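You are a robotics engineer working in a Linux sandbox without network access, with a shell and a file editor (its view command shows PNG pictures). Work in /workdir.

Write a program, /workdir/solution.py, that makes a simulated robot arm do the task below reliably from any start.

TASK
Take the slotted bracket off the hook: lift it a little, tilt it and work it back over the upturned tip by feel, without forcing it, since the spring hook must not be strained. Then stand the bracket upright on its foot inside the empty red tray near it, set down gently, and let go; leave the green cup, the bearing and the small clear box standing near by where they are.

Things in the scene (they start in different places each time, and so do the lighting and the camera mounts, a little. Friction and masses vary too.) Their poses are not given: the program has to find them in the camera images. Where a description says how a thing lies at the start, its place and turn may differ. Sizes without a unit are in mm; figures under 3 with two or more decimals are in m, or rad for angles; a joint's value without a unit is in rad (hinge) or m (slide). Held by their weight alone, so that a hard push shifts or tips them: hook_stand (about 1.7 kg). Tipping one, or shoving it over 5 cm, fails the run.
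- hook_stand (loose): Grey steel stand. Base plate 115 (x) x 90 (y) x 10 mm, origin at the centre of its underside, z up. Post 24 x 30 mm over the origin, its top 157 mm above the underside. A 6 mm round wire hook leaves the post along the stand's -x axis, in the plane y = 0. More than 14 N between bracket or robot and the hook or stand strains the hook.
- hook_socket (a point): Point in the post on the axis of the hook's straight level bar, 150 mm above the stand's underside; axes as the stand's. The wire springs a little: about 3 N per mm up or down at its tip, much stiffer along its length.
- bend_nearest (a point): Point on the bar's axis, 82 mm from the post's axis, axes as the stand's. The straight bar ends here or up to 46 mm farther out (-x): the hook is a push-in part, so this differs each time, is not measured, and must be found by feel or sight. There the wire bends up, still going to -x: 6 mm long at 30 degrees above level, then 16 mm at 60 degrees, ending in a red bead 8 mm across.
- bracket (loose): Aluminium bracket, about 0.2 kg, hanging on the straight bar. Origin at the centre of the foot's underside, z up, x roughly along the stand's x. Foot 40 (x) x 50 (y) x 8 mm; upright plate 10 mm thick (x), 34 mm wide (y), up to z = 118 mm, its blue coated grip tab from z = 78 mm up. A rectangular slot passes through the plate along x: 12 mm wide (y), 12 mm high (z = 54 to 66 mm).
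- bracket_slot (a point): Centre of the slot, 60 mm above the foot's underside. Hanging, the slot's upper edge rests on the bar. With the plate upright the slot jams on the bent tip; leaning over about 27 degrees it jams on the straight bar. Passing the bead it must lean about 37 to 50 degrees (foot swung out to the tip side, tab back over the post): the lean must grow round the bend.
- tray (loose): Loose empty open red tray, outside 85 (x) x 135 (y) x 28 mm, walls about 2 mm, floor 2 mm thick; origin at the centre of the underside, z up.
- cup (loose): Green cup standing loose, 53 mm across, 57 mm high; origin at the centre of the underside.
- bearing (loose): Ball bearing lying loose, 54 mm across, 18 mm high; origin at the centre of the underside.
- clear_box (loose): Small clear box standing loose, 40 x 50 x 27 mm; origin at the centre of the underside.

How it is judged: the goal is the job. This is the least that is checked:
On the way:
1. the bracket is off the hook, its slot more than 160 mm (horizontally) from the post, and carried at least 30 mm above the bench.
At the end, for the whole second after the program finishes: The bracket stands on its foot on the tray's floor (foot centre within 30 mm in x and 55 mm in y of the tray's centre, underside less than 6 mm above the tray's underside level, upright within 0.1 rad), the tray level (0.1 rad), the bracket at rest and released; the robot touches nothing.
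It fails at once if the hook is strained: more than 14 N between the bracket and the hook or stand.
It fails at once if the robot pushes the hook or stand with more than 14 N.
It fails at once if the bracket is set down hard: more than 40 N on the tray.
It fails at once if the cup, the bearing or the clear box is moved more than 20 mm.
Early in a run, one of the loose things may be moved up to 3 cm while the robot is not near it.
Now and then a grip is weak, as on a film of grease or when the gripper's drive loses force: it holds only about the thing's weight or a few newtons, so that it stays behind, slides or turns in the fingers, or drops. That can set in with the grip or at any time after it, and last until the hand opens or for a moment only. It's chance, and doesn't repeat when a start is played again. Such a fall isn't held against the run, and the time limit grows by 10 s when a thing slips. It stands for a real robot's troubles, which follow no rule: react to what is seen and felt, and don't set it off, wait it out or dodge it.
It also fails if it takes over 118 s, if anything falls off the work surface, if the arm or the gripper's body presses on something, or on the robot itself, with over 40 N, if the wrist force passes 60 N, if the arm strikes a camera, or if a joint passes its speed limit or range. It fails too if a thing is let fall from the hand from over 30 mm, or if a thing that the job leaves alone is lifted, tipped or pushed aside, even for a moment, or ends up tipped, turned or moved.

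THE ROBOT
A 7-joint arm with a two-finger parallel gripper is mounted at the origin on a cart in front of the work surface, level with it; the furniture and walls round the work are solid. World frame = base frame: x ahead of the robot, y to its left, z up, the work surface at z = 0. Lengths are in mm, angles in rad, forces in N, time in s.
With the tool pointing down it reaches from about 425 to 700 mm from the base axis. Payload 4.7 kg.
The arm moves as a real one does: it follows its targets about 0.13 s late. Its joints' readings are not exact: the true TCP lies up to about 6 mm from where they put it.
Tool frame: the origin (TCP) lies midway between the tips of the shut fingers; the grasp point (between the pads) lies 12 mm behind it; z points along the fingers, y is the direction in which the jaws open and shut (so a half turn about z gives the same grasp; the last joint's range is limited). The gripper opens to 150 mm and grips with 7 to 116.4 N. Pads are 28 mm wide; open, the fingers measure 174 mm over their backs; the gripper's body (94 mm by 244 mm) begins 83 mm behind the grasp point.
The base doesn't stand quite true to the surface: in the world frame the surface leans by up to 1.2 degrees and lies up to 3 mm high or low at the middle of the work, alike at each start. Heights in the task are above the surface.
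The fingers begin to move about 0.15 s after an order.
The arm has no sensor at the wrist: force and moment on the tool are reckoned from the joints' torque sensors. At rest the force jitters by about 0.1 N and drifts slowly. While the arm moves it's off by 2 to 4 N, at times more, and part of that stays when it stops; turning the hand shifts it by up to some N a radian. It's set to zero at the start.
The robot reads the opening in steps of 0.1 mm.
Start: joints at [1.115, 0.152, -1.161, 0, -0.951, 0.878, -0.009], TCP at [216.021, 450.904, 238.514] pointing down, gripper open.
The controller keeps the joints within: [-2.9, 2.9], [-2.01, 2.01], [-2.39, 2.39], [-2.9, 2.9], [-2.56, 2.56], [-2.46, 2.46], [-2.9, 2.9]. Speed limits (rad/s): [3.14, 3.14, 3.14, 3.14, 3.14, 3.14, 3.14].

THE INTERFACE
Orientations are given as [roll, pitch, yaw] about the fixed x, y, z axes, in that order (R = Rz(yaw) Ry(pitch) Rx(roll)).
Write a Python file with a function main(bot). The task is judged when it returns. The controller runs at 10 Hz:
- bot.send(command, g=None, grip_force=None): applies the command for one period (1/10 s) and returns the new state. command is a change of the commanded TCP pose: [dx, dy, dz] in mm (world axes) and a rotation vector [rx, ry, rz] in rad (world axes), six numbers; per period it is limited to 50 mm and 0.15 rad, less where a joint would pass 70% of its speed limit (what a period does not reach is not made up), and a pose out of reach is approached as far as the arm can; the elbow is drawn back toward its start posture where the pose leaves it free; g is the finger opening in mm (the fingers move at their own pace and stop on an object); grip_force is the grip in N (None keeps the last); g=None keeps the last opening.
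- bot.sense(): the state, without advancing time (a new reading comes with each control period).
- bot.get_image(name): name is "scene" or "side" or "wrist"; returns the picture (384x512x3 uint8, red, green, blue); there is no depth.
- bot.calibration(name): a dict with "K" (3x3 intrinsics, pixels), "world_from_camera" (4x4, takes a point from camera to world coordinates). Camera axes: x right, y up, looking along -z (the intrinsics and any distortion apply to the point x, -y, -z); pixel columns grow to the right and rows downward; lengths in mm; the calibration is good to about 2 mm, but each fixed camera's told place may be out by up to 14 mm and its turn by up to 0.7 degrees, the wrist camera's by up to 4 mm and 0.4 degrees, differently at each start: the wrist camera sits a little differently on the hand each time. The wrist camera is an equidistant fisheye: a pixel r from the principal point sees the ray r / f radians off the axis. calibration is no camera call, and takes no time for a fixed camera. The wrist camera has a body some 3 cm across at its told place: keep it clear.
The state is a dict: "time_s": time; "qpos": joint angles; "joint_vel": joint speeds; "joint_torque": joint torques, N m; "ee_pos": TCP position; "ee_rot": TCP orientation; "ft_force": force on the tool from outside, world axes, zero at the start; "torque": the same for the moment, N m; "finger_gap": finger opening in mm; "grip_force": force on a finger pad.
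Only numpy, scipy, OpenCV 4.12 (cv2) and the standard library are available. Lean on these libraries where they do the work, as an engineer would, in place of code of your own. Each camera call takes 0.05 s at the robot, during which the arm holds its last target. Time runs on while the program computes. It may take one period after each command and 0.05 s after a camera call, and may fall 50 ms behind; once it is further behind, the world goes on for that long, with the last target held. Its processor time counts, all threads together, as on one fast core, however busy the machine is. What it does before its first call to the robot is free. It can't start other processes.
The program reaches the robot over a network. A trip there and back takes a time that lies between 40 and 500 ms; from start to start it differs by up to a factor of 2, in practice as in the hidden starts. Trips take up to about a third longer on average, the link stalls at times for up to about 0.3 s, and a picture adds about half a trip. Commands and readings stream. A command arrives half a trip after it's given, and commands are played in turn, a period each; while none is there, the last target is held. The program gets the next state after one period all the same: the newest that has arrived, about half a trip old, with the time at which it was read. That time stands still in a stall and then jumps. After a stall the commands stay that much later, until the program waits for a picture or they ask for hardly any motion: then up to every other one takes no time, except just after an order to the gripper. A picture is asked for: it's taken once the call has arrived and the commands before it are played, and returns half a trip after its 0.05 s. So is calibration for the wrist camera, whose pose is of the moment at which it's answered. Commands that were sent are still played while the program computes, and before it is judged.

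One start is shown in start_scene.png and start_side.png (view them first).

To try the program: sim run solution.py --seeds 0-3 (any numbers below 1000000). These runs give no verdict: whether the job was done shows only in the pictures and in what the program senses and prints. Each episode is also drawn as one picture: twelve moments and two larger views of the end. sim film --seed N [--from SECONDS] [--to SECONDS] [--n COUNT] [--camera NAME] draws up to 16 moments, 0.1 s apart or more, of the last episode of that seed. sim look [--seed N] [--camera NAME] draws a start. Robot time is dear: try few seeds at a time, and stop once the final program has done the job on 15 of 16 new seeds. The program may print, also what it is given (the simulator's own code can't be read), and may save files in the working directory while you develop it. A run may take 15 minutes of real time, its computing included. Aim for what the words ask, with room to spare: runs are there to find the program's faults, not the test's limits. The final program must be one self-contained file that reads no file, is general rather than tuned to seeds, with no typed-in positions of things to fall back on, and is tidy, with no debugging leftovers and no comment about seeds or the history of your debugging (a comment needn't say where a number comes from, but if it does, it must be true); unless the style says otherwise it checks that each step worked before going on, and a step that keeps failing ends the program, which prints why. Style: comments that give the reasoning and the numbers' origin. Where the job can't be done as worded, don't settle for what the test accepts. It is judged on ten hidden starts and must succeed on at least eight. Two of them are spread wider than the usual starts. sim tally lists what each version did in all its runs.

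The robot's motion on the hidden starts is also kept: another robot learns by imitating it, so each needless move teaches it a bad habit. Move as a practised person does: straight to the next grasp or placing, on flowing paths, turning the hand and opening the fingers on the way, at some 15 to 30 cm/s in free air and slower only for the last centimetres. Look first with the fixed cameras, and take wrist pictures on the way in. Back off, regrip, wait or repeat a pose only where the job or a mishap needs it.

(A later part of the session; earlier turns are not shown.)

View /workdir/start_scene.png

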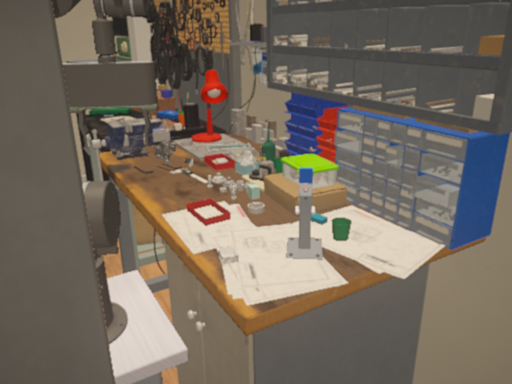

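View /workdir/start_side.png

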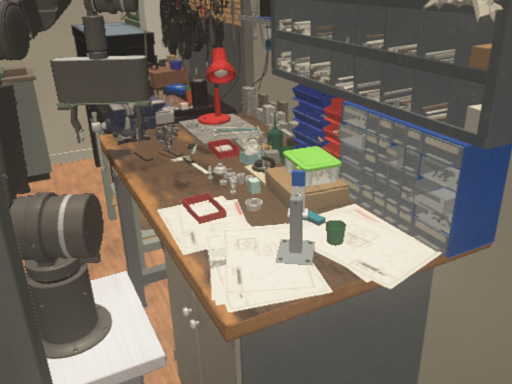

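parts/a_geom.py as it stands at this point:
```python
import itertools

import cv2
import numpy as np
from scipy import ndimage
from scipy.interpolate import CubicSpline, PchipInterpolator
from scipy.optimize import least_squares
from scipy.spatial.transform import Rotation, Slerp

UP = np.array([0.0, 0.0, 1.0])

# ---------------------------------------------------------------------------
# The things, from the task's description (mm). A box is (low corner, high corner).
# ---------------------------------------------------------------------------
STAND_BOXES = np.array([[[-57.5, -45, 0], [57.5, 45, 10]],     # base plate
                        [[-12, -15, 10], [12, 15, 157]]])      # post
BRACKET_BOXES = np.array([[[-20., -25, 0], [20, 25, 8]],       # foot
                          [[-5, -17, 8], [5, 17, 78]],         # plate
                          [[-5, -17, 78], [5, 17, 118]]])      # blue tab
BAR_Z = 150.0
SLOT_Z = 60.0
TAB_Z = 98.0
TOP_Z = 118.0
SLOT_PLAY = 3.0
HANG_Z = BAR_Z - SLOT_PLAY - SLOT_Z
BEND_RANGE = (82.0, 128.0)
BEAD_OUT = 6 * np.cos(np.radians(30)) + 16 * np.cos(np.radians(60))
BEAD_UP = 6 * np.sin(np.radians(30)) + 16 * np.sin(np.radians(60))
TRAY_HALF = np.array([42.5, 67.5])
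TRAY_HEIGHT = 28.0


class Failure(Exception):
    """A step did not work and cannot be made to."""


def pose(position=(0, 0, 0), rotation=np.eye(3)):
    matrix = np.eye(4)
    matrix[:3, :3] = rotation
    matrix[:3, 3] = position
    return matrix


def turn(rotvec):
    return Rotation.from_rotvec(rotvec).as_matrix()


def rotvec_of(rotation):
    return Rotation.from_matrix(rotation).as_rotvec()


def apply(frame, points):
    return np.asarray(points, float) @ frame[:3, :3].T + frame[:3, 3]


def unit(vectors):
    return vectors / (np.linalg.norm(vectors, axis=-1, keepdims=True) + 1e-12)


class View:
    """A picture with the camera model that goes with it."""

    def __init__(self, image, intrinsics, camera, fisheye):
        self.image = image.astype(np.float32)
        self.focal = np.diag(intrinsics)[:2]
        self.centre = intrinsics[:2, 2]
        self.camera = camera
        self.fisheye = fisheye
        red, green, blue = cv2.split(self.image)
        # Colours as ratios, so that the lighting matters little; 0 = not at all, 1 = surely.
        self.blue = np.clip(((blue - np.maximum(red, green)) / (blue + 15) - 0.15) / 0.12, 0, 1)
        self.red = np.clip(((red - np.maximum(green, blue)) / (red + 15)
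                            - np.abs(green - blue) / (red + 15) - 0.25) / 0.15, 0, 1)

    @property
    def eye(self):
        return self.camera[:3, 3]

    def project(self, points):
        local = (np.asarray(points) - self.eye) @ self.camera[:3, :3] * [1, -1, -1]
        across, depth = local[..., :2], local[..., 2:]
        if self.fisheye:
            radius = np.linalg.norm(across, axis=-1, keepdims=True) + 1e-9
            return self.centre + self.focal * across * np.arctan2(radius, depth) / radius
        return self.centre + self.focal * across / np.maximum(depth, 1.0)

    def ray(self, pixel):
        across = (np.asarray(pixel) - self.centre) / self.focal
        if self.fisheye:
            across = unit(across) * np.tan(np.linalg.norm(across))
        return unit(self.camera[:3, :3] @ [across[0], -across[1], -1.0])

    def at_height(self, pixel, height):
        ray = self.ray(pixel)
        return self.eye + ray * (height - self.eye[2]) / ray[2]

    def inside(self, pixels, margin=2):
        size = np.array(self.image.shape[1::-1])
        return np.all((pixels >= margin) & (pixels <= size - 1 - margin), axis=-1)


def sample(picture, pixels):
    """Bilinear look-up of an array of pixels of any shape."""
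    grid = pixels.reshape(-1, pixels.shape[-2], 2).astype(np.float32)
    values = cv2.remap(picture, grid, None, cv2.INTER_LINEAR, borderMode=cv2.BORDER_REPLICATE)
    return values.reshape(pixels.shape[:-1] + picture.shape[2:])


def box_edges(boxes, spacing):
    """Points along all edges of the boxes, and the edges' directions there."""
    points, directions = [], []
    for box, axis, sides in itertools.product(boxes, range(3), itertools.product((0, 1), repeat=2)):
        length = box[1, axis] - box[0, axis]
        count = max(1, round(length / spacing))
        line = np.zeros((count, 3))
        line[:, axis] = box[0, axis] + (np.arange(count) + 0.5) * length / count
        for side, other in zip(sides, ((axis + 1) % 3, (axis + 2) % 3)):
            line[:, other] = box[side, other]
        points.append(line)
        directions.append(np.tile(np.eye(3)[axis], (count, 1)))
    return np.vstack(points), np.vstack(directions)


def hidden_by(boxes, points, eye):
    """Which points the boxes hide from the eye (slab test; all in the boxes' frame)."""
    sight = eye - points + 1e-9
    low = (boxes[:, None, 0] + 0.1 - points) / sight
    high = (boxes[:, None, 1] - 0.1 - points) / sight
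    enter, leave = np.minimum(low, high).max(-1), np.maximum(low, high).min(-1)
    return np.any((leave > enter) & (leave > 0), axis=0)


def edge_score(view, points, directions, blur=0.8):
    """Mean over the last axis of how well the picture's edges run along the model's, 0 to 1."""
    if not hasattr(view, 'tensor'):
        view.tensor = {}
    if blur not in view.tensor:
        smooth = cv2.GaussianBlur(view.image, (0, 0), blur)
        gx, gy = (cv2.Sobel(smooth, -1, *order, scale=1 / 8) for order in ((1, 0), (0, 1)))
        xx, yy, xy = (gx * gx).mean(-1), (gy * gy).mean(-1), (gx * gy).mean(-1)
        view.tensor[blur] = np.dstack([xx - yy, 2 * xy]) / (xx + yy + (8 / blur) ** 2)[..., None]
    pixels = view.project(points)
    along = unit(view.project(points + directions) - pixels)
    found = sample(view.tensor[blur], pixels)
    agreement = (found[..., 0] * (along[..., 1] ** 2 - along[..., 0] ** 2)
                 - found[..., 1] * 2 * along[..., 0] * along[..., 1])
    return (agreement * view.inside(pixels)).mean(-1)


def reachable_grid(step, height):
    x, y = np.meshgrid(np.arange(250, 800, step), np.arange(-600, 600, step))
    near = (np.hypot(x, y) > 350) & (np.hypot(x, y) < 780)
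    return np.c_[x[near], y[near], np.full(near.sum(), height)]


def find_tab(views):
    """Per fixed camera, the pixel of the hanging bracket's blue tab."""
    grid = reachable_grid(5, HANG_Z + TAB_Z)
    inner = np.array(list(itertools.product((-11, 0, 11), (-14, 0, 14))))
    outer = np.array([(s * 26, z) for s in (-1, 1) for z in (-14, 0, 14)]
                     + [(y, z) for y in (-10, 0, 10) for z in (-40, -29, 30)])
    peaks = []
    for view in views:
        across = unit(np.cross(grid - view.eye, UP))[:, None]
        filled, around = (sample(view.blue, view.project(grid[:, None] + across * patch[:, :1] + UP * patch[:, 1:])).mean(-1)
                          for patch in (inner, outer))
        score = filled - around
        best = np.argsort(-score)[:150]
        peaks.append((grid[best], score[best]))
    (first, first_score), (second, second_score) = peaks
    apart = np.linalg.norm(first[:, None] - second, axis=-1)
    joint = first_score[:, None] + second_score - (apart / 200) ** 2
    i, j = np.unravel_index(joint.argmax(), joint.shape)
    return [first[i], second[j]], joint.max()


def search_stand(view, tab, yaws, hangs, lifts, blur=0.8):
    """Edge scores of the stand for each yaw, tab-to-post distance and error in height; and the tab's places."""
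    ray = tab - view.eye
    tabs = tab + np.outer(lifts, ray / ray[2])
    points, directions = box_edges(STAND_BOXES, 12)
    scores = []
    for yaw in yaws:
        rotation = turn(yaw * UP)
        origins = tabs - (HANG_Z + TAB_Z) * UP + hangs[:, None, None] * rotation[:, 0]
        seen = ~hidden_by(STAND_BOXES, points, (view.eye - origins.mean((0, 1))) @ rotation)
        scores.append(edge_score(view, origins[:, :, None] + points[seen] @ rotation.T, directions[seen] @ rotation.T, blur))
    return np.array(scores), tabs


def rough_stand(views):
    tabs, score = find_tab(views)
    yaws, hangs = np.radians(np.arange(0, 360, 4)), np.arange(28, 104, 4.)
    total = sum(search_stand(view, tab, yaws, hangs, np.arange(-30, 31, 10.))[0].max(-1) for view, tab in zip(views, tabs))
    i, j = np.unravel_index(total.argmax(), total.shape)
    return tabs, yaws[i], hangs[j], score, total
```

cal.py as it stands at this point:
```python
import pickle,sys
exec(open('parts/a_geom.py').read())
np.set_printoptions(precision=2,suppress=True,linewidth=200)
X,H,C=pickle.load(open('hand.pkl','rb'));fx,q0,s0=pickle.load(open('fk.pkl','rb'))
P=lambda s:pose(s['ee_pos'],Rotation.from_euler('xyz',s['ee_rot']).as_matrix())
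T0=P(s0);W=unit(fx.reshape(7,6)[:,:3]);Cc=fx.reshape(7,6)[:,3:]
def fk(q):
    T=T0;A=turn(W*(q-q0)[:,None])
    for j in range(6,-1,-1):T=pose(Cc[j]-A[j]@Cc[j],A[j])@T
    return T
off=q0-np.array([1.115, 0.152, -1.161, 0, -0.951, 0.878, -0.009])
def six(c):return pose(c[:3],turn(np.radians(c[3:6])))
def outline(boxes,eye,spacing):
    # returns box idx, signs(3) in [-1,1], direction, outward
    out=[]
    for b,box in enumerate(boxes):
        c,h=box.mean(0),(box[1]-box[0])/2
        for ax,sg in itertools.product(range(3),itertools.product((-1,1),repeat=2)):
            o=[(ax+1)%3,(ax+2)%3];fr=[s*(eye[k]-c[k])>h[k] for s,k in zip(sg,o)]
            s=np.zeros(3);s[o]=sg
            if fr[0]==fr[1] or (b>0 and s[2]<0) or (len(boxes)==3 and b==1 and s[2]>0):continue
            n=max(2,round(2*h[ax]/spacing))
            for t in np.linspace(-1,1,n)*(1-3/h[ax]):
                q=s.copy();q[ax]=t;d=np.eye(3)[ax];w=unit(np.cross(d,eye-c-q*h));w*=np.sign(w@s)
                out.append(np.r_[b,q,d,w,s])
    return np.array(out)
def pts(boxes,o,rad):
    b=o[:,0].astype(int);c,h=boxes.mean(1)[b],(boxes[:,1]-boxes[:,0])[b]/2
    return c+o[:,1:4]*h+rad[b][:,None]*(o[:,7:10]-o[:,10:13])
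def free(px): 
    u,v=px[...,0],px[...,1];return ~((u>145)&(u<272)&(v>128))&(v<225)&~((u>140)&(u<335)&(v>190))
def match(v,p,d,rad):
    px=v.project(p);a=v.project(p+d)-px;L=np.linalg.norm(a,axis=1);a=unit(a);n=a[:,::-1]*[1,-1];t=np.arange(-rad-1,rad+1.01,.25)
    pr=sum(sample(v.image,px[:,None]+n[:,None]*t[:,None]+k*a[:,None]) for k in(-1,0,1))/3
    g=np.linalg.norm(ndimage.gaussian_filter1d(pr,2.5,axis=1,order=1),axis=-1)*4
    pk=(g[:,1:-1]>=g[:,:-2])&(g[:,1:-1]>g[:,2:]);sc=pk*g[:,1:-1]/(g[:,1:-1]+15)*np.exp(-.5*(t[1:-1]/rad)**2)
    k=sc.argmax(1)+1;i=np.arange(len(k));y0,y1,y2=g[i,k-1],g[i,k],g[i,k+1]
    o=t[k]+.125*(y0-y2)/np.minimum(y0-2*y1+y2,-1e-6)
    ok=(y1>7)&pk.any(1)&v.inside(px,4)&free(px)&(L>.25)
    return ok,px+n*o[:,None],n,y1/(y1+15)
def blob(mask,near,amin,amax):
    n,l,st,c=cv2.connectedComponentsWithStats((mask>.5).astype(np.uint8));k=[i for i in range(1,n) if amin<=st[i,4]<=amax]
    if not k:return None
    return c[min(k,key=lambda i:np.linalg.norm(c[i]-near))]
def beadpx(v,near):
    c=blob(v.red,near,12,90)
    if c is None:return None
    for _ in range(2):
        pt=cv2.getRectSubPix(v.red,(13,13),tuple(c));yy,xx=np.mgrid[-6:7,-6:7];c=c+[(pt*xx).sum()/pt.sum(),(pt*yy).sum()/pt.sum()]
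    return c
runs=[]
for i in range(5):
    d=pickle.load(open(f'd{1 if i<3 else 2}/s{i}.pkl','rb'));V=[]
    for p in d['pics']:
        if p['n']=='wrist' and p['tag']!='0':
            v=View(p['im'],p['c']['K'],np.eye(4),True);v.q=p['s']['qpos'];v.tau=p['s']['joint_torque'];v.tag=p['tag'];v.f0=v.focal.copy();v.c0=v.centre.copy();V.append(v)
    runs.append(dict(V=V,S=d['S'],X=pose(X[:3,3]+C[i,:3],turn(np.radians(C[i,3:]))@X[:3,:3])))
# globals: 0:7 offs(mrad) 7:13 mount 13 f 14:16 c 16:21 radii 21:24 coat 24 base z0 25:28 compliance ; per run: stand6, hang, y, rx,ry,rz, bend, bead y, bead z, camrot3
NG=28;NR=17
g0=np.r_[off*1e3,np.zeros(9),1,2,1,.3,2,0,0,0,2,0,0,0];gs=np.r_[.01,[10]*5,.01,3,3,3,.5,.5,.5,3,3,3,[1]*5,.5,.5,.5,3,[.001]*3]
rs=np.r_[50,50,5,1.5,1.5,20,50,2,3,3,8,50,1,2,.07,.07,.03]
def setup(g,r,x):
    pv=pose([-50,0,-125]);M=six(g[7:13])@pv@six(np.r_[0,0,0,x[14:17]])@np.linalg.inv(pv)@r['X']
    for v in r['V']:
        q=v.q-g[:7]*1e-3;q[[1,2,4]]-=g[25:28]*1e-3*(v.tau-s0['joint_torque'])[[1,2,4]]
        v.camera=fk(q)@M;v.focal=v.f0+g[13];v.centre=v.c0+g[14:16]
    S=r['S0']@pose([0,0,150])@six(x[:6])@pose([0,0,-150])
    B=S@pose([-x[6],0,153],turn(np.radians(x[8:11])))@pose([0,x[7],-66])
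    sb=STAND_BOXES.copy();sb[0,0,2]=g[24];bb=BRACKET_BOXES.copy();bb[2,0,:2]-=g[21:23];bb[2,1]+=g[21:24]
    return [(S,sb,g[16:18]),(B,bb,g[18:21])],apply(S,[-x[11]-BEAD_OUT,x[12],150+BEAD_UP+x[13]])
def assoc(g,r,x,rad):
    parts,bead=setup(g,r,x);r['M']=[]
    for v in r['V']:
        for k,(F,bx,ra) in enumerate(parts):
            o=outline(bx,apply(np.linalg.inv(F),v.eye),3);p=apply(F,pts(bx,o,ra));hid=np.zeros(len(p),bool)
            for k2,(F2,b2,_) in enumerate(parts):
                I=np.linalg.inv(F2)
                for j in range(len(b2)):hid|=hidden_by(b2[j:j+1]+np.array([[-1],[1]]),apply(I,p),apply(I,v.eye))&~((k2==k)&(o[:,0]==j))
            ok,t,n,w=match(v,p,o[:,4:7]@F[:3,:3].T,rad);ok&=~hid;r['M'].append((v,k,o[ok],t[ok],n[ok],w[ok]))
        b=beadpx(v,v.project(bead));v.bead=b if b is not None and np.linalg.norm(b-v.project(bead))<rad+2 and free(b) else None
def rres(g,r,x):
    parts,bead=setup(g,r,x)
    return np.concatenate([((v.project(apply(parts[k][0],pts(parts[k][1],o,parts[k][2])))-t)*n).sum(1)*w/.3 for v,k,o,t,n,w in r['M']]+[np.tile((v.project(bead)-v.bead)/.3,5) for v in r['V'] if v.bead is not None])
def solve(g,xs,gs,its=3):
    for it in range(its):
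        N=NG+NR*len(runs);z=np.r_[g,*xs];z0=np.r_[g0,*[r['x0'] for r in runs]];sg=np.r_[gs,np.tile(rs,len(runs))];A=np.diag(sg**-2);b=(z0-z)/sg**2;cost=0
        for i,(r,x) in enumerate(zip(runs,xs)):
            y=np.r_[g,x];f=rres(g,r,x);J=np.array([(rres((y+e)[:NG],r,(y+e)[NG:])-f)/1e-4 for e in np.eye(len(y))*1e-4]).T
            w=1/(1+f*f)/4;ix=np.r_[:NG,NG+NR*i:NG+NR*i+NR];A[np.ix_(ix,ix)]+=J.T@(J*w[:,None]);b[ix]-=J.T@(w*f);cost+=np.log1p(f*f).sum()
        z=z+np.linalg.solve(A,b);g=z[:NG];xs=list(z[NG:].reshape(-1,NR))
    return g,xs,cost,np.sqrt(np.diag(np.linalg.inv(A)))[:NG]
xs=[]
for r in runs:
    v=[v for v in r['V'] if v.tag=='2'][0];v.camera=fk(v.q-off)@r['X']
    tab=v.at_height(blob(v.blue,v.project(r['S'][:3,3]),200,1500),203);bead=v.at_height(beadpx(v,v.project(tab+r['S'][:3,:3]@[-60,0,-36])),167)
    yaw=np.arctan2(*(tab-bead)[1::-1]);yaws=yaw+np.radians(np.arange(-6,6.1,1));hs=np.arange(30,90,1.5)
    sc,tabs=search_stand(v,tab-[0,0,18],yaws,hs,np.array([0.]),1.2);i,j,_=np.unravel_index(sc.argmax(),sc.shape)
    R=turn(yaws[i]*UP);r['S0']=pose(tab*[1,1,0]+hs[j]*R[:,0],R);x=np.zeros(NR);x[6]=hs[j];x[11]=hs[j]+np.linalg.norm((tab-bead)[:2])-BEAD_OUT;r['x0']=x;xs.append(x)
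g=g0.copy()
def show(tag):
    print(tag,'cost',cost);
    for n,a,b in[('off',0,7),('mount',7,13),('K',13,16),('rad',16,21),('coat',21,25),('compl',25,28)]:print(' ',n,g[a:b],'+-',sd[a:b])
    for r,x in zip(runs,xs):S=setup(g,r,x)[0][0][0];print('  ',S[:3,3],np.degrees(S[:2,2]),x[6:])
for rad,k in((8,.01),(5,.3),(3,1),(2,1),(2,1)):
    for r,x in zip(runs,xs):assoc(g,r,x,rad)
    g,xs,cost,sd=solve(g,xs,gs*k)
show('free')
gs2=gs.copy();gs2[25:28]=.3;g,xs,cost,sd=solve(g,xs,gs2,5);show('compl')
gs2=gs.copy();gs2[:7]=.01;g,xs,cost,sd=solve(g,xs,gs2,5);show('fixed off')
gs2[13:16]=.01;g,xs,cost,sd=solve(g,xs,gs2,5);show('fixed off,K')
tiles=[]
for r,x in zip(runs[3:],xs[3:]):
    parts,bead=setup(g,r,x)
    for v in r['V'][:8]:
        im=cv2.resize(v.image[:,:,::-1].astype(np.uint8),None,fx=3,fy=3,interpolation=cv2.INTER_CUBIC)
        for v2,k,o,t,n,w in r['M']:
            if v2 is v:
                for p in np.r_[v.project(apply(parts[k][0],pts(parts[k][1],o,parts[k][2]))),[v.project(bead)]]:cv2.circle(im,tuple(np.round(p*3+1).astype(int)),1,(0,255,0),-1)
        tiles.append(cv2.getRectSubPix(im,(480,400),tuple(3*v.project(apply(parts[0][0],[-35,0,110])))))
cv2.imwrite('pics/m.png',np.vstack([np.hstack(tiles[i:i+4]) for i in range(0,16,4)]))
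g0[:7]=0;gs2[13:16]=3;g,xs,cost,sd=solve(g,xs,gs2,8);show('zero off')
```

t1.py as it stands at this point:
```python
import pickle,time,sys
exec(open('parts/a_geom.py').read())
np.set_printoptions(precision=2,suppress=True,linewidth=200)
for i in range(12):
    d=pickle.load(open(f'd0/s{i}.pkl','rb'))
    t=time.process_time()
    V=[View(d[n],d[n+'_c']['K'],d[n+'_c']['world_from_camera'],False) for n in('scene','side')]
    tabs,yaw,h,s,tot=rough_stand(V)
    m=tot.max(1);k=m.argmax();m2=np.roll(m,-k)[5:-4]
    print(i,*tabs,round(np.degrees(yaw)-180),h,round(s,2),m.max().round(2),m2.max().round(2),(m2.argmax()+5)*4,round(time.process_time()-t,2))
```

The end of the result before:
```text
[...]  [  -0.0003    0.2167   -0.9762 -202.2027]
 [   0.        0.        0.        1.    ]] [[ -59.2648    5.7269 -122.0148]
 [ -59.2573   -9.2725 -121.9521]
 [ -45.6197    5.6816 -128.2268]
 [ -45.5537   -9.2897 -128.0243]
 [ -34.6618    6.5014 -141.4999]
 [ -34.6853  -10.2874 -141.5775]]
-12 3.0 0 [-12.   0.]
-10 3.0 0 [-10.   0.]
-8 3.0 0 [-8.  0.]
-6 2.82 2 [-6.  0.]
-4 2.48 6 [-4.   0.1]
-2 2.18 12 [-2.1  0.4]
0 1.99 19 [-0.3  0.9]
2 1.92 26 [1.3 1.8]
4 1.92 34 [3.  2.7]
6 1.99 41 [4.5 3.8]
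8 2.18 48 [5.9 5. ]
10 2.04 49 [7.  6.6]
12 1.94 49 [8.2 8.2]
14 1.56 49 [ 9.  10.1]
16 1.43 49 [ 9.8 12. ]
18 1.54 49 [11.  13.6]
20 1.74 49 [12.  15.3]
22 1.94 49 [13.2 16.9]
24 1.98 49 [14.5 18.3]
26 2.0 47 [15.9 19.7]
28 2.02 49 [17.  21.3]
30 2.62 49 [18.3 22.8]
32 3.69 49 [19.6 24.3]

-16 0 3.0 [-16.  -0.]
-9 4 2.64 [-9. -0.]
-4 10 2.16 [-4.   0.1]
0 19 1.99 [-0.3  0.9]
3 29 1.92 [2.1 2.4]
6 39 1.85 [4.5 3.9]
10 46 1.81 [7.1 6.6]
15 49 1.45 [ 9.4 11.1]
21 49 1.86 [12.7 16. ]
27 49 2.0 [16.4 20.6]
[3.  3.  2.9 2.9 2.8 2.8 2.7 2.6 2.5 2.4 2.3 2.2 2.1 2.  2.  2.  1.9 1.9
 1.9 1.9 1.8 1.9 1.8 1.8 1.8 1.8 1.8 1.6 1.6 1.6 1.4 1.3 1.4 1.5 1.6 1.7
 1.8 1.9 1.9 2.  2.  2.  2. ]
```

```bash
cd /workdir; mkdir -p src; cat > src/1_base.py <<'E'
"""Take the slotted bracket off its hook and stand it in the red tray.

The fixed cameras tell roughly where things are. Two wrist pictures on the way in then give the
stand, the bracket and the hook's bend to better than a millimetre, which matters because the slot
has only 1.3 to 3 mm of play on the wire. The jaws take the tab by its flat faces, so that the hand
sets the plate's lean, and lead the slot round the bend, giving way to any force that is felt.

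Lengths are in mm, angles in rad and forces in N. A pose is a 4x4 matrix.
"""
import itertools

import cv2
import numpy as np
from scipy import ndimage
from scipy.interpolate import BSpline, PchipInterpolator
from scipy.optimize import least_squares
from scipy.spatial.transform import Rotation

cv2.setNumThreads(1)  # all threads' time counts against the clock

UP = np.array([0.0, 0.0, 1.0])
PERIOD = 0.1

# ------------------------------------------------------------------------------------------------
# The things, sized as in the task's description. A box is (low corner, high corner).
# ------------------------------------------------------------------------------------------------
PAPER = 3.0  # in the pictures, the drawings on the bench hide about this much of what stands on them
STAND_BOXES = np.array([[[-57.5, -45, PAPER], [57.5, 45, 10]],  # base plate
                        [[-12, -15, 10], [12, 15, 157]]])       # post
BRACKET_BOXES = np.array([[[-20., -25, 0], [20, 25, 8]],        # foot
                          [[-5, -17, 8], [5, 17, 78]],          # bare plate
                          [[-5, -17, 78], [5, 17, 118]]])       # blue tab
# How round each box's edges look in outline, fitted to wrist pictures from many sides.
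STAND_ROUNDING = (3.5, 3.2)
BRACKET_ROUNDING = (3.5, 0.0, 2.4)

BAR_Z = 150.0
WIRE_RADIUS = 3.0
BEAD_RADIUS = 4.0
BEND_RANGE = (82.0, 128.0)  # from the post's axis to the end of the straight bar
# The wire's second corner and the bead, from the end of the straight bar, in the stand's axes.
KNEE = 6 * np.array([-np.cos(np.pi / 6), 0, np.sin(np.pi / 6)])
BEAD = KNEE + 16 * np.array([-np.cos(np.pi / 3), 0, np.sin(np.pi / 3)])

SLOT_Z = 60.0
SLOT_TOP_Z = 66.0
TAB_Z = 98.0  # the tab's middle
HANGING_TAB_Z = BAR_Z + WIRE_RADIUS - SLOT_TOP_Z + TAB_Z
TRAY_HALF = np.array([41.5, 66.5])  # to the middle of the walls
TRAY_HEIGHT = 28.0
TRAY_FLOOR = 2.0
WORK_RADII = (350.0, 780.0)  # the arm's reach, widened by the fixed cameras' error

# ------------------------------------------------------------------------------------------------
# The robot
# ------------------------------------------------------------------------------------------------
START_JOINTS = np.array([1.115, 0.152, -1.161, 0, -0.951, 0.878, -0.009])
START_TCP = np.array([216.021, 450.904, 238.514])
# Joint axes, a point on each, and the TCP with all joints at zero. Fitted to logged joint angles
# and TCP poses, which they reproduce.
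JOINT_AXES = np.array([[0., 0, 1], [0, 1, 0], [0, -1, 0], [0, 0, 1], [0, -1, 0], [0, 1, 0], [0, 0, 1]])
JOINT_POINTS = np.array([[0, 0, 0], [0, 0, 241.04], [0, 0, 582.64], [0, 10.14, 0],
                         [0, 0, 954.97], [0, 0, 1069.81], [0, 4.61, 0]])
ZERO_TCP = np.array([0, 4.61, 1431.86])
# The joints read wrong by an offset and a gain about a mid-work posture, and the hand sits a little
# askew. These come from one fit to 47 wrist pictures of the stand, and leave about 0.3 pixel.
MID_JOINTS = np.array([0.3, 0.1, -1.2, 0, -0.95, 0.85, 0.6])
JOINT_OFFSETS = 1e-3 * np.array([0, 3.16, 0.24, -2.17, 5.87, 1.98, 0])
JOINT_GAINS = 1e-3 * np.array([-2.06, -2.17, -5.03, -3.33, -2.58, -1.49, -0.34])
HAND_TWIST = np.radians(0.91)
HAND_SHIFT = np.array([-0.52, -0.96, 0.17])  # its y also puts the TCP midway between the pads as pictured
# Holes in the metal plate that the wrist camera sees on the hand, in the tool frame: four dark
# ones, then two light ones. Surveyed from 72 pictures with differently seated cameras.
PLATE_HOLES = np.array([[-59.26, 7.13, -122.01], [-59.26, -7.87, -121.95], [-45.62, 7.08, -128.23],
                        [-45.55, -7.89, -128.02], [-34.66, 7.90, -141.50], [-34.69, -8.89, -141.58]])
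# The tool's axes in the bracket's: fingers down, jaws across the plate's thickness. Of the two such
# turns this one needs less of the last joint, and has the wrist camera lead on the way in.
GRIP_TURN = np.array([[0., -1, 0], [-1, 0, 0], [0, 0, -1]])
GRIP_Z = 92.0  # fingertips on the bracket: 26 mm of pad on the tab, and 8 mm above the bead's top


class Failure(Exception):
    """A step did not work and cannot be made to."""


# ------------------------------------------------------------------------------------------------
# Geometry
# ------------------------------------------------------------------------------------------------
inverse = np.linalg.inv
norm = np.linalg.norm


def pose(position=(0, 0, 0), rotation=np.eye(3)):
    matrix = np.eye(4)
    matrix[:3, :3] = rotation
    matrix[:3, 3] = position
    return matrix


def turn(rotvec):
    return Rotation.from_rotvec(rotvec).as_matrix()


def rotvec_of(rotation):
    return Rotation.from_matrix(rotation).as_rotvec()


def difference(start, end):
    """Shift and rotation vector, in world axes, that take one pose to another."""
    return np.r_[end[:3, 3] - start[:3, 3], rotvec_of(end[:3, :3] @ start[:3, :3].T)]


def apply(frame, points):
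    return np.asarray(points, float) @ frame[:3, :3].T + frame[:3, 3]


def unit(vectors):
    return vectors / (norm(vectors, axis=-1, keepdims=True) + 1e-12)


def heading(vector):
    return np.arctan2(vector[1], vector[0])


def within_reach(points):
    radius = norm(points[..., :2], axis=-1)
    return (radius > WORK_RADII[0]) & (radius < WORK_RADII[1])


def box_edges(boxes, spacing):
    """Points along all edges of the boxes, and the edges' directions there."""
    points, directions = [], []
    for box, axis, sides in itertools.product(boxes, range(3), itertools.product((0, 1), repeat=2)):
        length = box[1, axis] - box[0, axis]
        count = max(1, round(length / spacing))
        line = np.zeros((count, 3))
        line[:, axis] = box[0, axis] + (np.arange(count) + 0.5) * length / count
        for side, other in zip(sides, ((axis + 1) % 3, (axis + 2) % 3)):
            line[:, other] = box[side, other]
        points.append(line)
        directions.append(np.tile(np.eye(3)[axis], (count, 1)))
    return np.vstack(points), np.vstack(directions)


def hidden_by(boxes, points, eye, margin=-0.1):
    """Which points the boxes, grown by the margin, hide from the eye (all in the boxes' frame)."""
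    sight = eye - points + 1e-9
    low = (boxes[:, None, 0] - margin - points) / sight
    high = (boxes[:, None, 1] + margin - points) / sight
    enter, leave = np.minimum(low, high).max(-1), np.maximum(low, high).min(-1)
    return np.any((leave > enter) & (leave > 0), axis=0)


def box_outline(boxes, roundings, eye):
    """Points, about 3 mm apart, and directions on the outline of a stack of boxes as the eye sees it.

    Creases inside the outline are left out: on a rounded edge they wander with the lighting."""
    points, directions = [], []
    for index, (box, radius) in enumerate(zip(boxes, roundings)):
        centre, half = box.mean(0), (box[1] - box[0]) / 2
        for axis, signs in itertools.product(range(3), itertools.product((-1, 1), repeat=2)):
            corner = np.zeros(3)
            corner[[(axis + 1) % 3, (axis + 2) % 3]] = signs
            faces_seen = np.count_nonzero(corner * (eye - centre) > half)
            if faces_seen != 1 or (index > 0 and corner[2] < 0):
                continue
            along, middle = np.eye(3)[axis], centre + corner * half
            outward = unit(np.cross(along, eye - middle))
            outward *= np.sign(outward @ corner)
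            steps = np.linspace(3 - half[axis], half[axis] - 3, max(2, round(half[axis] / 1.5)))
            line = middle + radius * (outward - corner) + np.outer(steps, along)
            line = line[~hidden_by(np.delete(boxes, index, 0), line, eye, 1.0)]
            points.append(line)
            directions.append(np.tile(along, (len(line), 1)))
    return np.vstack(points), np.vstack(directions)


def hook_outline(bar_length, eye):
    """The same for the straight bar and the bead, from the end of the straight bar."""
    along = np.array([1.0, 0, 0])
    axis = np.outer(np.arange(4, bar_length, 6), along)
    side = WIRE_RADIUS * unit(np.cross(along, eye))
    sight = unit(eye - BEAD)
    spokes = turn(np.outer(np.arange(24) * np.pi / 12, sight)) @ unit(np.cross(along, sight))
    return (np.vstack([axis + side, axis - side, BEAD + BEAD_RADIUS * spokes]),
            np.vstack([np.tile(along, (2 * len(axis), 1)), np.cross(sight, spokes)]))


def tray_walls(heights, grown=0.0):
    """Points round the tray's walls at the given heights."""
    x, y = TRAY_HALF + grown
    ring = ([(side * x, along * y) for side in (-1, 1) for along in np.linspace(-1, 1, 17)]
            + [(along * x, side * y) for side in (-1, 1) for along in np.linspace(-0.8, 0.8, 9)])
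    return np.array([(*place, height) for height in heights for place in ring])


# ------------------------------------------------------------------------------------------------
# Pictures
# ------------------------------------------------------------------------------------------------
class View:
    """A picture and the camera that took it."""

    def __init__(self, image, intrinsics, camera, on_wrist):
        self.image = image.astype(np.float32)
        self.focal = np.diag(intrinsics)[:2]
        self.centre = intrinsics[:2, 2]
        self.camera = camera
        self.on_wrist = on_wrist
        self.blocked = []  # (left, top, right, bottom) of what the hand covers
        red, green, blue = cv2.split(self.image)
        # Colours as ratios, so that the lighting matters little: 0 is not at all, 1 is surely.
        # Wood is reddish too, but unlike red paint it has more green than blue.
        self.blue = np.clip(((blue - np.maximum(red, green)) / (blue + 15) - 0.15) / 0.12, 0, 1)
        self.red_excess = red - np.maximum(green, blue) - np.abs(green - blue)
        self.red = np.clip((self.red_excess / (red + 15) - 0.2) / 0.15, 0, 1)

    @property
    def eye(self):
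        return self.camera[:3, 3]

    def project(self, points):
        local = (points - self.eye) @ self.camera[:3, :3] * [1, -1, -1]
        across, depth = local[..., :2], local[..., 2:]
        if self.on_wrist:
            radius = norm(across, axis=-1, keepdims=True) + 1e-9
            return self.centre + self.focal * across * np.arctan2(radius, depth) / radius
        return self.centre + self.focal * across / np.maximum(depth, 1.0)

    def at_height(self, pixel, height):
        """The point at this height that the pixel sees."""
        across = (pixel - self.centre) / self.focal
        if self.on_wrist:
            across = unit(across) * np.tan(norm(across))
        ray = self.camera[:3, :3] @ [across[0], -across[1], -1.0]
        return self.eye + ray * (height - self.eye[2]) / ray[2]

    def scale_at(self, point):
        """Pixels per mm."""
        return self.focal[0] / norm(point - self.eye)

    def shows(self, pixels):
        """Which pixels are in the picture and not behind the hand."""
        free = np.all((pixels >= 4) & (pixels <= np.array(self.image.shape[1::-1]) - 5), axis=-1)
        for corners in self.blocked:
            free &= ~np.all((pixels >= corners[:2]) & (pixels <= corners[2:]), axis=-1)
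        return free

    def edge_field(self, blur):
        """Each pixel's gradient direction as a doubled angle; its length nears 1 on any clear edge."""
        smooth = cv2.GaussianBlur(self.image, (0, 0), blur)
        gx, gy = (cv2.Sobel(smooth, -1, *order, scale=1 / 8) for order in ((1, 0), (0, 1)))
        xx, yy, xy = (cv2.transform(product, np.full((1, 3), 1 / 3)) for product in (gx * gx, gy * gy, gx * gy))
        return np.dstack([xx - yy, 2 * xy]) / (xx + yy + (8 / blur) ** 2)[..., None]


def sample(picture, pixels):
    """Bilinear look-up of an array of pixels."""
    grid = pixels.reshape(-1, pixels.shape[-2], 2).astype(np.float32)
    values = cv2.remap(picture, grid, None, cv2.INTER_LINEAR, borderMode=cv2.BORDER_REPLICATE)
    return values.reshape(pixels.shape[:-1] + picture.shape[2:])


def blobs(mask):
    """Centre and area of each patch of a colour mask."""
    _, _, stats, centres = cv2.connectedComponentsWithStats((mask > 0.5).astype(np.uint8))
    return zip(centres[1:], stats[1:, cv2.CC_STAT_AREA])


def edge_score(view, field, points, directions):
    """How well the picture's edges run along a model's, up to 1, for each of many placings."""
    pixels = view.project(points)
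    dx, dy = np.moveaxis(unit(view.project(points + directions) - pixels), -1, 0)
    found = sample(field, pixels)
    return ((found[..., 0] * (dy * dy - dx * dx) - found[..., 1] * 2 * dx * dy) * view.shows(pixels)).mean(-1)


def match_edges(view, points, directions, radius):
    """Look up to radius pixels to either side of a model's edges for the picture's.

    Returns the edge pixels, their normals, and weights that are 0 where there is no edge."""
    pixels = view.project(points)
    stretch = view.project(points + directions) - pixels
    along = unit(stretch)
    normals = along[:, ::-1] * [1, -1]
    step = 0.25
    offsets = np.arange(-radius - 1, radius + 1 + step, step)
    lines = pixels[:, None] + normals[:, None] * offsets[:, None]
    profile = np.mean([sample(view.image, lines + shift * along[:, None]) for shift in (-1, 0, 1)], axis=0)
    slope = norm(ndimage.gaussian_filter1d(profile, 2.5, axis=1, order=1), axis=-1) / step
    before, here, after = slope[:, :-2], slope[:, 1:-1], slope[:, 2:]
    # Of several edges the nearer wins unless it is faint; under 7 grey levels a pixel is noise.
    strength = (here >= before) * (here > after) * (here > 7) * here / (here + 15)
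    best = np.arange(len(pixels)), (strength * np.exp(-0.5 * (offsets[1:-1] / radius) ** 2)).argmax(1)
    vertex = 0.5 * (before - after)[best] / np.minimum((before - 2 * here + after)[best], -1e-6)
    found = pixels + normals * (offsets[best[1] + 1] + step * np.clip(vertex, -1, 1))[:, None]
    end_on = norm(stretch, axis=1) < 0.25 * view.scale_at(points.mean(0))
    return found, normals, strength[best] * view.shows(pixels) * ~end_on


def fit_outlines(views, model, start, spread, radii, mean=None):
    """Adjust a model's parameters until its outlines lie on the pictures' edges.

    model(parameters) lists the parts as (pose, boxes that hide other parts, outline(eye) or None).
    Each parameter is expected within its spread of its mean. Returns the parameters and, by view
    and part, the share of the outline that was found within a pixel of the model."""
    mean = start if mean is None else mean
    parameters = start
    for radius in radii:
        parts = model(parameters)
        matches = {}
        for (row, view), (index, (frame, _, outline)) in itertools.product(enumerate(views), enumerate(parts)):
            if outline is None:
                continue
            points, directions = outline(apply(inverse(frame), view.eye))
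            world = apply(frame, points)
            seen = view.shows(view.project(world))
            for other, boxes, _ in parts[:index] + parts[index + 1:]:
                if boxes is not None:
                    seen &= ~hidden_by(boxes, apply(inverse(other), world), apply(inverse(other), view.eye), 1.0)
            if seen.any():
                edges = match_edges(view, world[seen], directions[seen] @ frame[:3, :3].T, radius)
                matches[row, index] = (points[seen], *edges)

        def misses(values):
            frames = [part[0] for part in model(values)]
            return {(row, index): ((views[row].project(apply(frames[index], points)) - found) * normals).sum(1)
                    for (row, index), (points, found, normals, _) in matches.items()}

        # Reweighting keeps stray edges from pulling; a good edge is taken as right to half a pixel.
        for tolerance in (radius / 2, radius / 5):
            weights = {key: matches[key][3] / np.hypot(1, miss / tolerance) / 0.5
                       for key, miss in misses(parameters).items()}
            parameters = least_squares(
                lambda values: np.concatenate([miss * weights[key] for key, miss in misses(values).items()]
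                                              + [(values - mean) / spread]),
                parameters, method='lm', diff_step=None, x_scale=spread, ftol=1e-2).x
    support = np.zeros((len(views), len(parts)))
    for key, miss in misses(parameters).items():
        support[key] = np.mean((np.abs(miss) < 1) & (matches[key][3] > 0))
    return parameters, support


def seat_wrist_camera(view):
    """The wrist camera's true pose on the hand and the dark holes' pixels, from the plate's holes.

    The view's camera must be the told pose in the tool frame."""
    told = view.camera
    grey = view.image.mean(-1)
    expected = view.project(PLATE_HOLES)
    # 4 mm of play at the plate's distance of 80 mm is 15 pixels, and 0.4 degrees are 2 more.
    shifts = np.array(list(itertools.product(range(-24, 25), repeat=2)))
    darkness = 1 - cv2.GaussianBlur(grey, (0, 0), 2) / (cv2.medianBlur(grey.astype(np.uint8), 17) + np.float32(1))
    shift = shifts[sample(darkness, expected[:4] + shifts[:, None]).min(1).argmax()]
    grid = np.dstack(np.meshgrid(np.arange(-7, 8), np.arange(-7, 8)))
    radius = norm(grid, axis=-1)
    holes = []
    for index, pixel in enumerate(expected):
        dark = index < 4
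        pixel = pixel + shift * (1 if dark else 1.15)  # the light holes are nearer, so they shift more
        for _ in range(3):
            patch = cv2.getRectSubPix(grey, (15, 15), tuple(pixel))
            contrast = patch / np.median(patch[radius > 6]) - 1
            weight = np.clip((-contrast - 0.1) / 0.3 if dark else (contrast - 0.08) / 0.2, 1e-6, 1) * (radius < 6.5)
            pixel = pixel + np.tensordot(weight, grid) / weight.sum()
        holes.append(pixel)
    holes = np.array(holes)
    scatter = np.array([0.12] * 4 + [0.25] * 2)[:, None]  # pixels
    play = np.array([2.0] * 3 + [0.003] * 3)

    def misses(change):
        view.camera = pose(told[:3, 3] + change[:3], turn(change[3:]) @ told[:3, :3])
        return np.r_[((view.project(PLATE_HOLES) - holes) / scatter).ravel(), change / play]

    if np.abs(misses(least_squares(misses, np.zeros(6), x_scale=play, loss='soft_l1').x)[:8]).max() > 6:
        raise Failure("the holes in the hand's plate were not found, so the wrist camera's seat is unknown")
    return view.camera, holes[:4]


E
cat > src/2_find.py <<'E'
# ------------------------------------------------------------------------------------------------
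# Finding the things
# ------------------------------------------------------------------------------------------------
def stand_part(frame):
    return frame, STAND_BOXES, lambda eye: box_outline(STAND_BOXES, STAND_ROUNDING, eye)


def bracket_part(frame):
    return frame, BRACKET_BOXES, lambda eye: box_outline(BRACKET_BOXES, BRACKET_ROUNDING, eye)


class Rig:
    """The stand, its hook and the hanging bracket, from 14 numbers.

    0-2 the socket's place, 3-4 the stand's lean, 5 its yaw, 6-7 the bracket's place along and across
    the bar, 8-10 its turn on the bar, 11 the bar's length, 12-13 the hook's deflection."""
    SPREAD = np.array([30, 30, 4, 0.015, 0.015, 0.3, 30, 2, 0.03, 0.03, 0.15, 30, 0.5, 0.5])
    FREE = [0, 1, 5, 6, 11]  # these differ from start to start; the others lie near their nominal value

    def __init__(self, values):
        self.values = values
        self.hang, self.bar_length = values[6], values[11]
        socket = pose(values[:3], turn([*values[3:5], 0]) @ turn(values[5] * UP))
        self.stand = socket @ pose(-BAR_Z * UP)
        self.bracket = (socket @ pose([-self.hang, 0, WIRE_RADIUS], turn(values[8:11]))
                        @ pose([0, values[7], -SLOT_TOP_Z]))
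        self.bend = socket @ pose([-self.bar_length, *values[12:14]])

    @classmethod
    def nominal(cls, *free):
        """From the socket's x and y, the stand's yaw, the bracket's place and the bar's length."""
        values = np.zeros(14)
        values[2], values[cls.FREE] = BAR_Z, free
        return cls(values)

    def parts(self):
        return [stand_part(self.stand), bracket_part(self.bracket),
                (self.bend, None, lambda eye: hook_outline(self.bar_length - 30, eye))]

    def refined(self, views, radii):
        values, support = fit_outlines(views, lambda values: Rig(values).parts(), self.values, self.SPREAD, radii,
                                       Rig.nominal(*self.values[self.FREE]).values)
        return Rig(values), support

    def on_bench(self, place, yaw=0.0):
        """A pose standing on the bench, whose height and lean are those of the stand's underside."""
        normal, origin = self.stand[:3, 2], self.stand[:3, 3]
        height = origin[2] - normal[:2] @ (place[:2] - origin[:2]) / normal[2]
        return pose([*place[:2], height], turn(np.cross(UP, normal)) @ turn(yaw * UP))


def search_stand(view, field, tab, yaws, hangs, lifts):
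    """Score the stand's edges by yaw, by the tab's distance from the post and by its error in height.

    Also returns where each such error puts the tab on its line of sight."""
    sight = tab - view.eye
    tabs = tab + np.outer(lifts, sight / sight[2])
    points, directions = box_edges(STAND_BOXES, 12)
    scores = []
    for rotation in turn(np.outer(yaws, UP)):
        origins = tabs - HANGING_TAB_Z * UP + hangs[:, None, None] * rotation[:, 0]
        seen = ~hidden_by(STAND_BOXES, points, (view.eye - origins.mean((0, 1))) @ rotation)
        scores.append(edge_score(view, field, origins[:, :, None] + points[seen] @ rotation.T,
                                 directions[seen] @ rotation.T))
    return np.array(scores), tabs


def rough_rig(views):
    """The rig as the two fixed cameras see it: good to a few cm and degrees, the bar's length unknown."""
    grid = np.array(list(itertools.product(np.arange(200, 800, 6.), np.arange(-750, 750, 6.), [HANGING_TAB_Z])))
    grid = grid[within_reach(grid)]
    # The tab is a blue patch of its own size with no blue round it, unlike the bins behind.
    inner = np.array(list(itertools.product((-11, 0, 11), (-14, 0, 14))))
    outer = np.array([*itertools.product((-26, 26), (-14, 0, 14)), *itertools.product((-10, 0, 10), (-40, -29, 30))])
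    places, scores = [], []
    for view in views:
        across = unit(np.cross(grid - view.eye, UP))[:, None]
        inside, around = (sample(view.blue, view.project(grid[:, None] + across * spots[:, :1] + UP * spots[:, 1:]))
                          for spots in (inner, outer))
        score = inside.mean(-1) - around.mean(-1)
        best = np.argsort(-score)[:150]
        places.append(grid[best])
        scores.append(score[best])
    together = scores[0][:, None] + scores[1] - (norm(places[0][:, None] - places[1], axis=-1) / 200) ** 2
    if together.max() < 0.6:
        raise Failure("the fixed cameras show no blue tab at the hook's height")
    tabs = [place[index] for place, index in zip(places, np.unravel_index(together.argmax(), together.shape))]
    yaws, hangs = np.radians(np.arange(0, 360, 4)), np.arange(24, 108, 4.)
    score = sum(search_stand(view, view.edge_field(0.8), tab, yaws, hangs, np.arange(-30, 31, 10))[0].max(-1)
                for view, tab in zip(views, tabs))
    row, column = np.unravel_index(score.argmax(), score.shape)
    socket = np.mean(tabs, 0) + hangs[column] * turn(yaws[row] * UP)[:, 0]
    return Rig.nominal(*socket[:2], yaws[row], hangs[column], np.mean(BEND_RANGE))


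def rig_from_wrist(view, expected):
    """Find the rig afresh in one wrist picture, near where it is expected."""
    expected_tab = apply(expected.bracket, TAB_Z * UP)
    area_scale = view.scale_at(expected_tab) ** 2
    # From any side the tab covers 340 to 1460 square mm.
    tabs = [view.at_height(centre, HANGING_TAB_Z) for centre, area in blobs(view.blue)
            if 200 < area / area_scale < 2200]
    tab = min(tabs, key=lambda place: norm(place - expected_tab), default=None)
    if tab is None or norm(tab - expected_tab) > 100:
        raise Failure("the wrist camera does not show the blue tab")
    field = view.edge_field(1.2)
    yaws, hangs = expected.values[5] + np.radians(np.arange(-40, 41, 2)), np.arange(22, 112, 2.)
    score, tabs = search_stand(view, field, tab, yaws, hangs, np.array([-6, 0, 6]))
    row, column, layer = np.unravel_index(score.argmax(), score.shape)
    socket = tabs[layer] + hangs[column] * turn(yaws[row] * UP)[:, 0]
    values = Rig.nominal(*socket[:2], yaws[row], hangs[column], expected.bar_length).values
    values, _ = fit_outlines([view], lambda values: Rig(values).parts()[:2], values, Rig.SPREAD, (4,))

    # The bead is the red spot of its own size somewhere on a line that the stand's pose fixes.
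    lengths = np.arange(BEND_RANGE[0] - 6, BEND_RANGE[1] + 6, 0.5)
    beads = apply(Rig(values).stand, BEAD + BAR_Z * UP - np.outer(lengths, [1, 0, 0]))
    size = BEAD_RADIUS * view.scale_at(beads.mean(0))
    redness = np.maximum(view.red_excess, 0)
    spot = cv2.GaussianBlur(redness, (0, 0), 0.6 * size) - cv2.GaussianBlur(redness, (0, 0), 1.5 * size)
    pixels = view.project(beads)
    response = sample(spot, pixels) * view.shows(pixels)
    if response.max() < 20:
        raise Failure("the wrist camera does not show the hook's red bead")
    values[11] = lengths[response.argmax()]
    return Rig(values).refined([view], (2.5,))[0]


def fit_tray(view, place, bench_z):
    """Fit the tray's walls to the red pixels near a place. Returns (x, y, yaw) and a score up to 1."""
    red = (view.red > 0.5).astype(np.uint8)
    distance = cv2.GaussianBlur(cv2.distanceTransform(1 - red, cv2.DIST_L2, 5), (0, 0), 0.7)
    walls = tray_walls((PAPER + 3, TRAY_HEIGHT - 1))

    def pixels(values, points):
        return view.project(apply(pose([*values[:2], bench_z], turn(values[2] * UP)), points))

    # Try all turns and nearby places first, since the fit only goes to the nearest red.
    shifts = np.array(list(itertools.product(np.arange(-42, 43, 6), np.arange(-42, 43, 6), [0])))
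    yaws = np.radians(np.arange(0, 180, 7.5))
    costs = []
    for rotation in turn(np.outer(yaws, UP)):
        spots = view.project(walls[::3] @ rotation.T + [*place[:2], bench_z] + shifts[:, None])
        costs.append(np.where(view.shows(spots), np.minimum(sample(distance, spots), 6), 2).mean(-1))
    row, column = np.unravel_index(np.argmin(costs), np.shape(costs))
    start = np.r_[place[:2] + shifts[column, :2], yaws[row]]
    seen = walls[view.shows(pixels(start, walls))]
    if len(seen) < 0.3 * len(walls):
        return start, 0.0
    fit = least_squares(lambda values: np.r_[ndimage.map_coordinates(distance, pixels(values, seen).T[::-1], float, 1),
                                             (values - start) / [20, 20, 0.5]],
                        start, x_scale=[1, 1, 0.02], loss='cauchy', max_nfev=20)
    # A solid red thing fits too, but then there is red outside the walls as well.
    outside = sample(view.red, pixels(fit.x, tray_walls([TRAY_HEIGHT / 2], grown=45))).mean()
    return fit.x, np.mean(fit.fun[:-3] < 1.0) - outside


def rough_tray(views):
    """The tray's (x, y, yaw) by the fixed cameras. Other red things are out of reach or another shape."""
    fits = []
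    for view in views:
        patches = [(view.at_height(centre, TRAY_HEIGHT / 2), area)
                   for centre, area in blobs(cv2.morphologyEx(view.red, cv2.MORPH_CLOSE, np.ones((3, 3))))]
        tried = [fit_tray(view, place, 0.0) for place, area in patches
                 if within_reach(place) and area / view.scale_at(place) ** 2 > 1000]
        fits += sorted((fit for fit in tried if fit[1] > 0.5), key=lambda fit: fit[1])[-1:]
    if not fits:
        raise Failure("the fixed cameras show no red tray within reach")
    best = max(fits, key=lambda fit: fit[1])[0]
    return np.r_[np.mean([values[:2] for values, _ in fits if norm(values[:2] - best[:2]) < 120], axis=0), best[2]]


E
cat > t2.py <<'E'
import pickle,time
exec(open('src/1_base.py').read()+open('src/2_find.py').read())
np.set_printoptions(precision=2,suppress=True,linewidth=200)
def forward(q):
    T=np.eye(4)
    for R,p in zip(turn(JOINT_AXES*q[:,None]),JOINT_POINTS):T=T@pose(p-R@p,R)
    return T@pose(ZERO_TCP)
true=lambda q:forward(q-JOINT_OFFSETS-JOINT_GAINS*(q-MID_JOINTS))@pose(HAND_SHIFT,turn(HAND_TWIST*UP))
X,H,C=pickle.load(open('hand.pkl','rb'))
f=lambda r:r.values*np.array([1,1,1,57.3,57.3,57.3,1,1,57.3,57.3,57.3,1,1,1])
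for i in range(5):
    d=pickle.load(open(f'd{1 if i<3 else 2}/s{i}.pkl','rb'));t=time.process_time()
    V=[View(p['im'],p['c']['K'],p['c']['world_from_camera'],False) for p in d['pics'][:2]]
    rig=rough_rig(V);print(i,f(rig),time.process_time()-t);W=[]
    for p in d['pics']:
        if p['n']=='wrist' and p['tag'] in('1','2'):
            t=time.process_time()
            v=View(p['im'],p['c']['K'],X,True);M,h=seat_wrist_camera(v);print('   mount',difference(X,M)*[1,1,1,57.3,57.3,57.3]-C[i]-[0,1.4,0,0,0,0]);v.camera=true(p['s']['qpos'])@M
            v.blocked=[np.r_[h.min(0)-[26,23],h[:,0].max()+24,400],np.r_[0,195,512,400]];W.append(v)
            rig=rig_from_wrist(v,rig);print('  ',f(rig),time.process_time()-t)
    t=time.process_time();rig,s=rig.refined(W,(3,2));print(' =',f(rig),s.ravel(),time.process_time()-t)
for i in range(12):
    d=pickle.load(open(f'd0/s{i}.pkl','rb'));t=time.process_time()
    V=[View(d[n],d[n+'_c']['K'],d[n+'_c']['world_from_camera'],False) for n in('scene','side')]
    tr=rough_tray(V);t=time.process_time()-t
    v=View(d['wrist'],d['wrist_c']['K'],X,True);M,h=seat_wrist_camera(v);v.camera=true(d['s']['qpos'])@M;v.blocked=[np.r_[0,205,512,400]]
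    print(i,tr,round(t,2),fit_tray(v,tr,-1))
E
OMP_NUM_THREADS=1 python3 t2.py
```

```text
0 [480.69 -43.43 150.     0.     0.   236.02  56.     0.     0.     0.     0.   105.     0.     0.  ] 0.39862009
   mount [-0.05  0.11 -0.01  0.07  0.04 -0.02]
   [482.24 -42.49 146.91  -0.36  -0.68 235.85  48.1    1.11   0.57  -0.12   0.27 120.98   0.07   0.01] 0.17510068
   mount [-0.02 -0.13 -0.06 -0.09 -0.03 -0.  ]
   [482.4  -42.11 148.62  -0.15  -0.5  235.78  47.77   0.48  -0.44  -0.14   0.38 120.1   -0.35  -0.08] 0.15883654000000003
 = [482.19 -42.4  147.54  -0.2   -0.56 235.87  48.06   0.62  -0.42  -0.2    0.32 120.75  -0.18  -0.06] [0.98 0.94 0.98 0.56 0.45 0.98] 0.04842631999999991
1 [531.55 161.66 150.     0.     0.   284.02  56.     0.     0.     0.     0.   105.     0.     0.  ] 0.35577049900000013
   mount [-0.09 -0.05  0.15 -0.04  0.14  0.05]
   [538.95 180.86 145.07   0.11  -0.34 283.81  56.26   0.05   0.59  -0.97   0.38  98.9    0.07  -0.  ] 0.17593901999999995
   mount [ 0.02 -0.1   0.15 -0.08  0.04  0.04]
   [540.41 181.95 148.43  -0.35   0.64 283.69  55.27  -3.5    1.39  -0.42   0.6   87.29   0.06   0.  ] 0.15836066999999998
 = [540.75 181.63 147.02  -0.24   0.71 283.64  55.74  -3.39   1.55  -0.77   0.53  88.94   0.32  -0.15] [0.85 0.9  0.28 0.53 0.48 0.32] 0.05753359999999996
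2 [535.46 146.94 150.     0.     0.   252.02  60.     0.     0.     0.     0.   105.     0.     0.  ] 0.32108999000000016
   mount [-0.06  0.32 -0.13  0.22  0.01 -0.11]
   [536.13 131.93 145.45  -0.43  -0.49 253.21  50.71   3.34  -1.89  -0.35  -1.84 111.31   0.11   0.01] 0.15929458000000007
   mount [-0.08  0.3  -0.18  0.21 -0.01 -0.09]
   [534.95 131.68 147.62  -0.35  -0.65 253.06  51.23  -0.32   0.19  -0.39  -1.44 111.47  -0.1   -0.05] 0.15780501000000013
 = [534.97 132.67 147.76  -0.6   -0.69 253.16  50.19   0.17   0.1   -0.17  -1.53 110.32   0.06   0.  ] [0.97 0.92 0.93 0.58 0.72 0.98] 0.05075926999999991
3 [500.21  -8.06 150.     0.     0.   236.02  64.     0.     0.     0.     0.   105.     0.     0.  ] 0.34350360999999996
   mount [-0.18 -0.04  0.09 -0.03  0.18  0.01]
   [519.36  14.09 146.89  -0.26  -0.47 235.81  54.44   0.44  -0.31  -0.44   1.36  86.93   0.26   0.1 ] 0.15949274000000013
   mount [-0.12 -0.12 -0.01 -0.09  0.07 -0.01]
   [520.11  14.37 146.88  -0.56  -0.28 235.48  53.83  -0.32   0.41   0.32   1.18  86.39  -0.42  -0.08] 0.14892532999999997
 = [519.63  13.9  146.47  -0.34  -0.46 235.61  54.49   0.06   0.2   -0.14   1.46  87.01  -0.13   0.13] [0.93 0.96 0.95 0.53 0.47 0.92] 0.04943909000000035
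4 [482.15 154.31 150.     0.     0.   264.02  56.     0.     0.     0.     0.   105.     0.     0.  ] 0.3848784599999999
   mount [-0.07  0.1   0.02  0.07  0.08  0.03]
   [498.53 167.89 144.16  -0.35  -0.43 265.18  47.8   -0.36   0.15  -0.32   3.67 113.47  -0.06  -0.07] 0.18130106999999995
   mount [-0.03 -0.04 -0.01 -0.03  0.02  0.  ]
   [501.13 168.45 146.48  -0.04   0.8  265.43  47.63  -3.88   1.52  -0.53   2.81 112.23   0.23   0.02] 0.17779243999999972
 = [501.37 167.14 144.66   0.11   0.82 265.15  48.67  -4.12   1.37  -0.71   3.88 113.36   0.97   0.  ] [0.92 1.   0.24 0.49 0.42 0.28] 0.061655469999999823
0 [483.   326.74   0.1 ] 0.04 (array([483.53, 324.3 ,   0.13]), np.float64(1.0))
1 [414.88 294.17   2.93] 0.04 (array([372.88, 252.17,   1.05]), 0.0)
2 [438.77 374.47   0.57] 0.04 (array([440.57, 359.06,   0.57]), np.float64(0.9514563106796117))
3 [451.15 272.75   1.35] 0.04 (array([458.85, 296.05,   1.35]), np.float64(1.0))
Traceback (most recent call last):
  File "/workdir/t2.py", line 25, in <module>
    tr=rough_tray(V);t=time.process_time()-t
  File "<string>", line 545, in rough_tray
Failure: the fixed cameras show no red tray within reach
```

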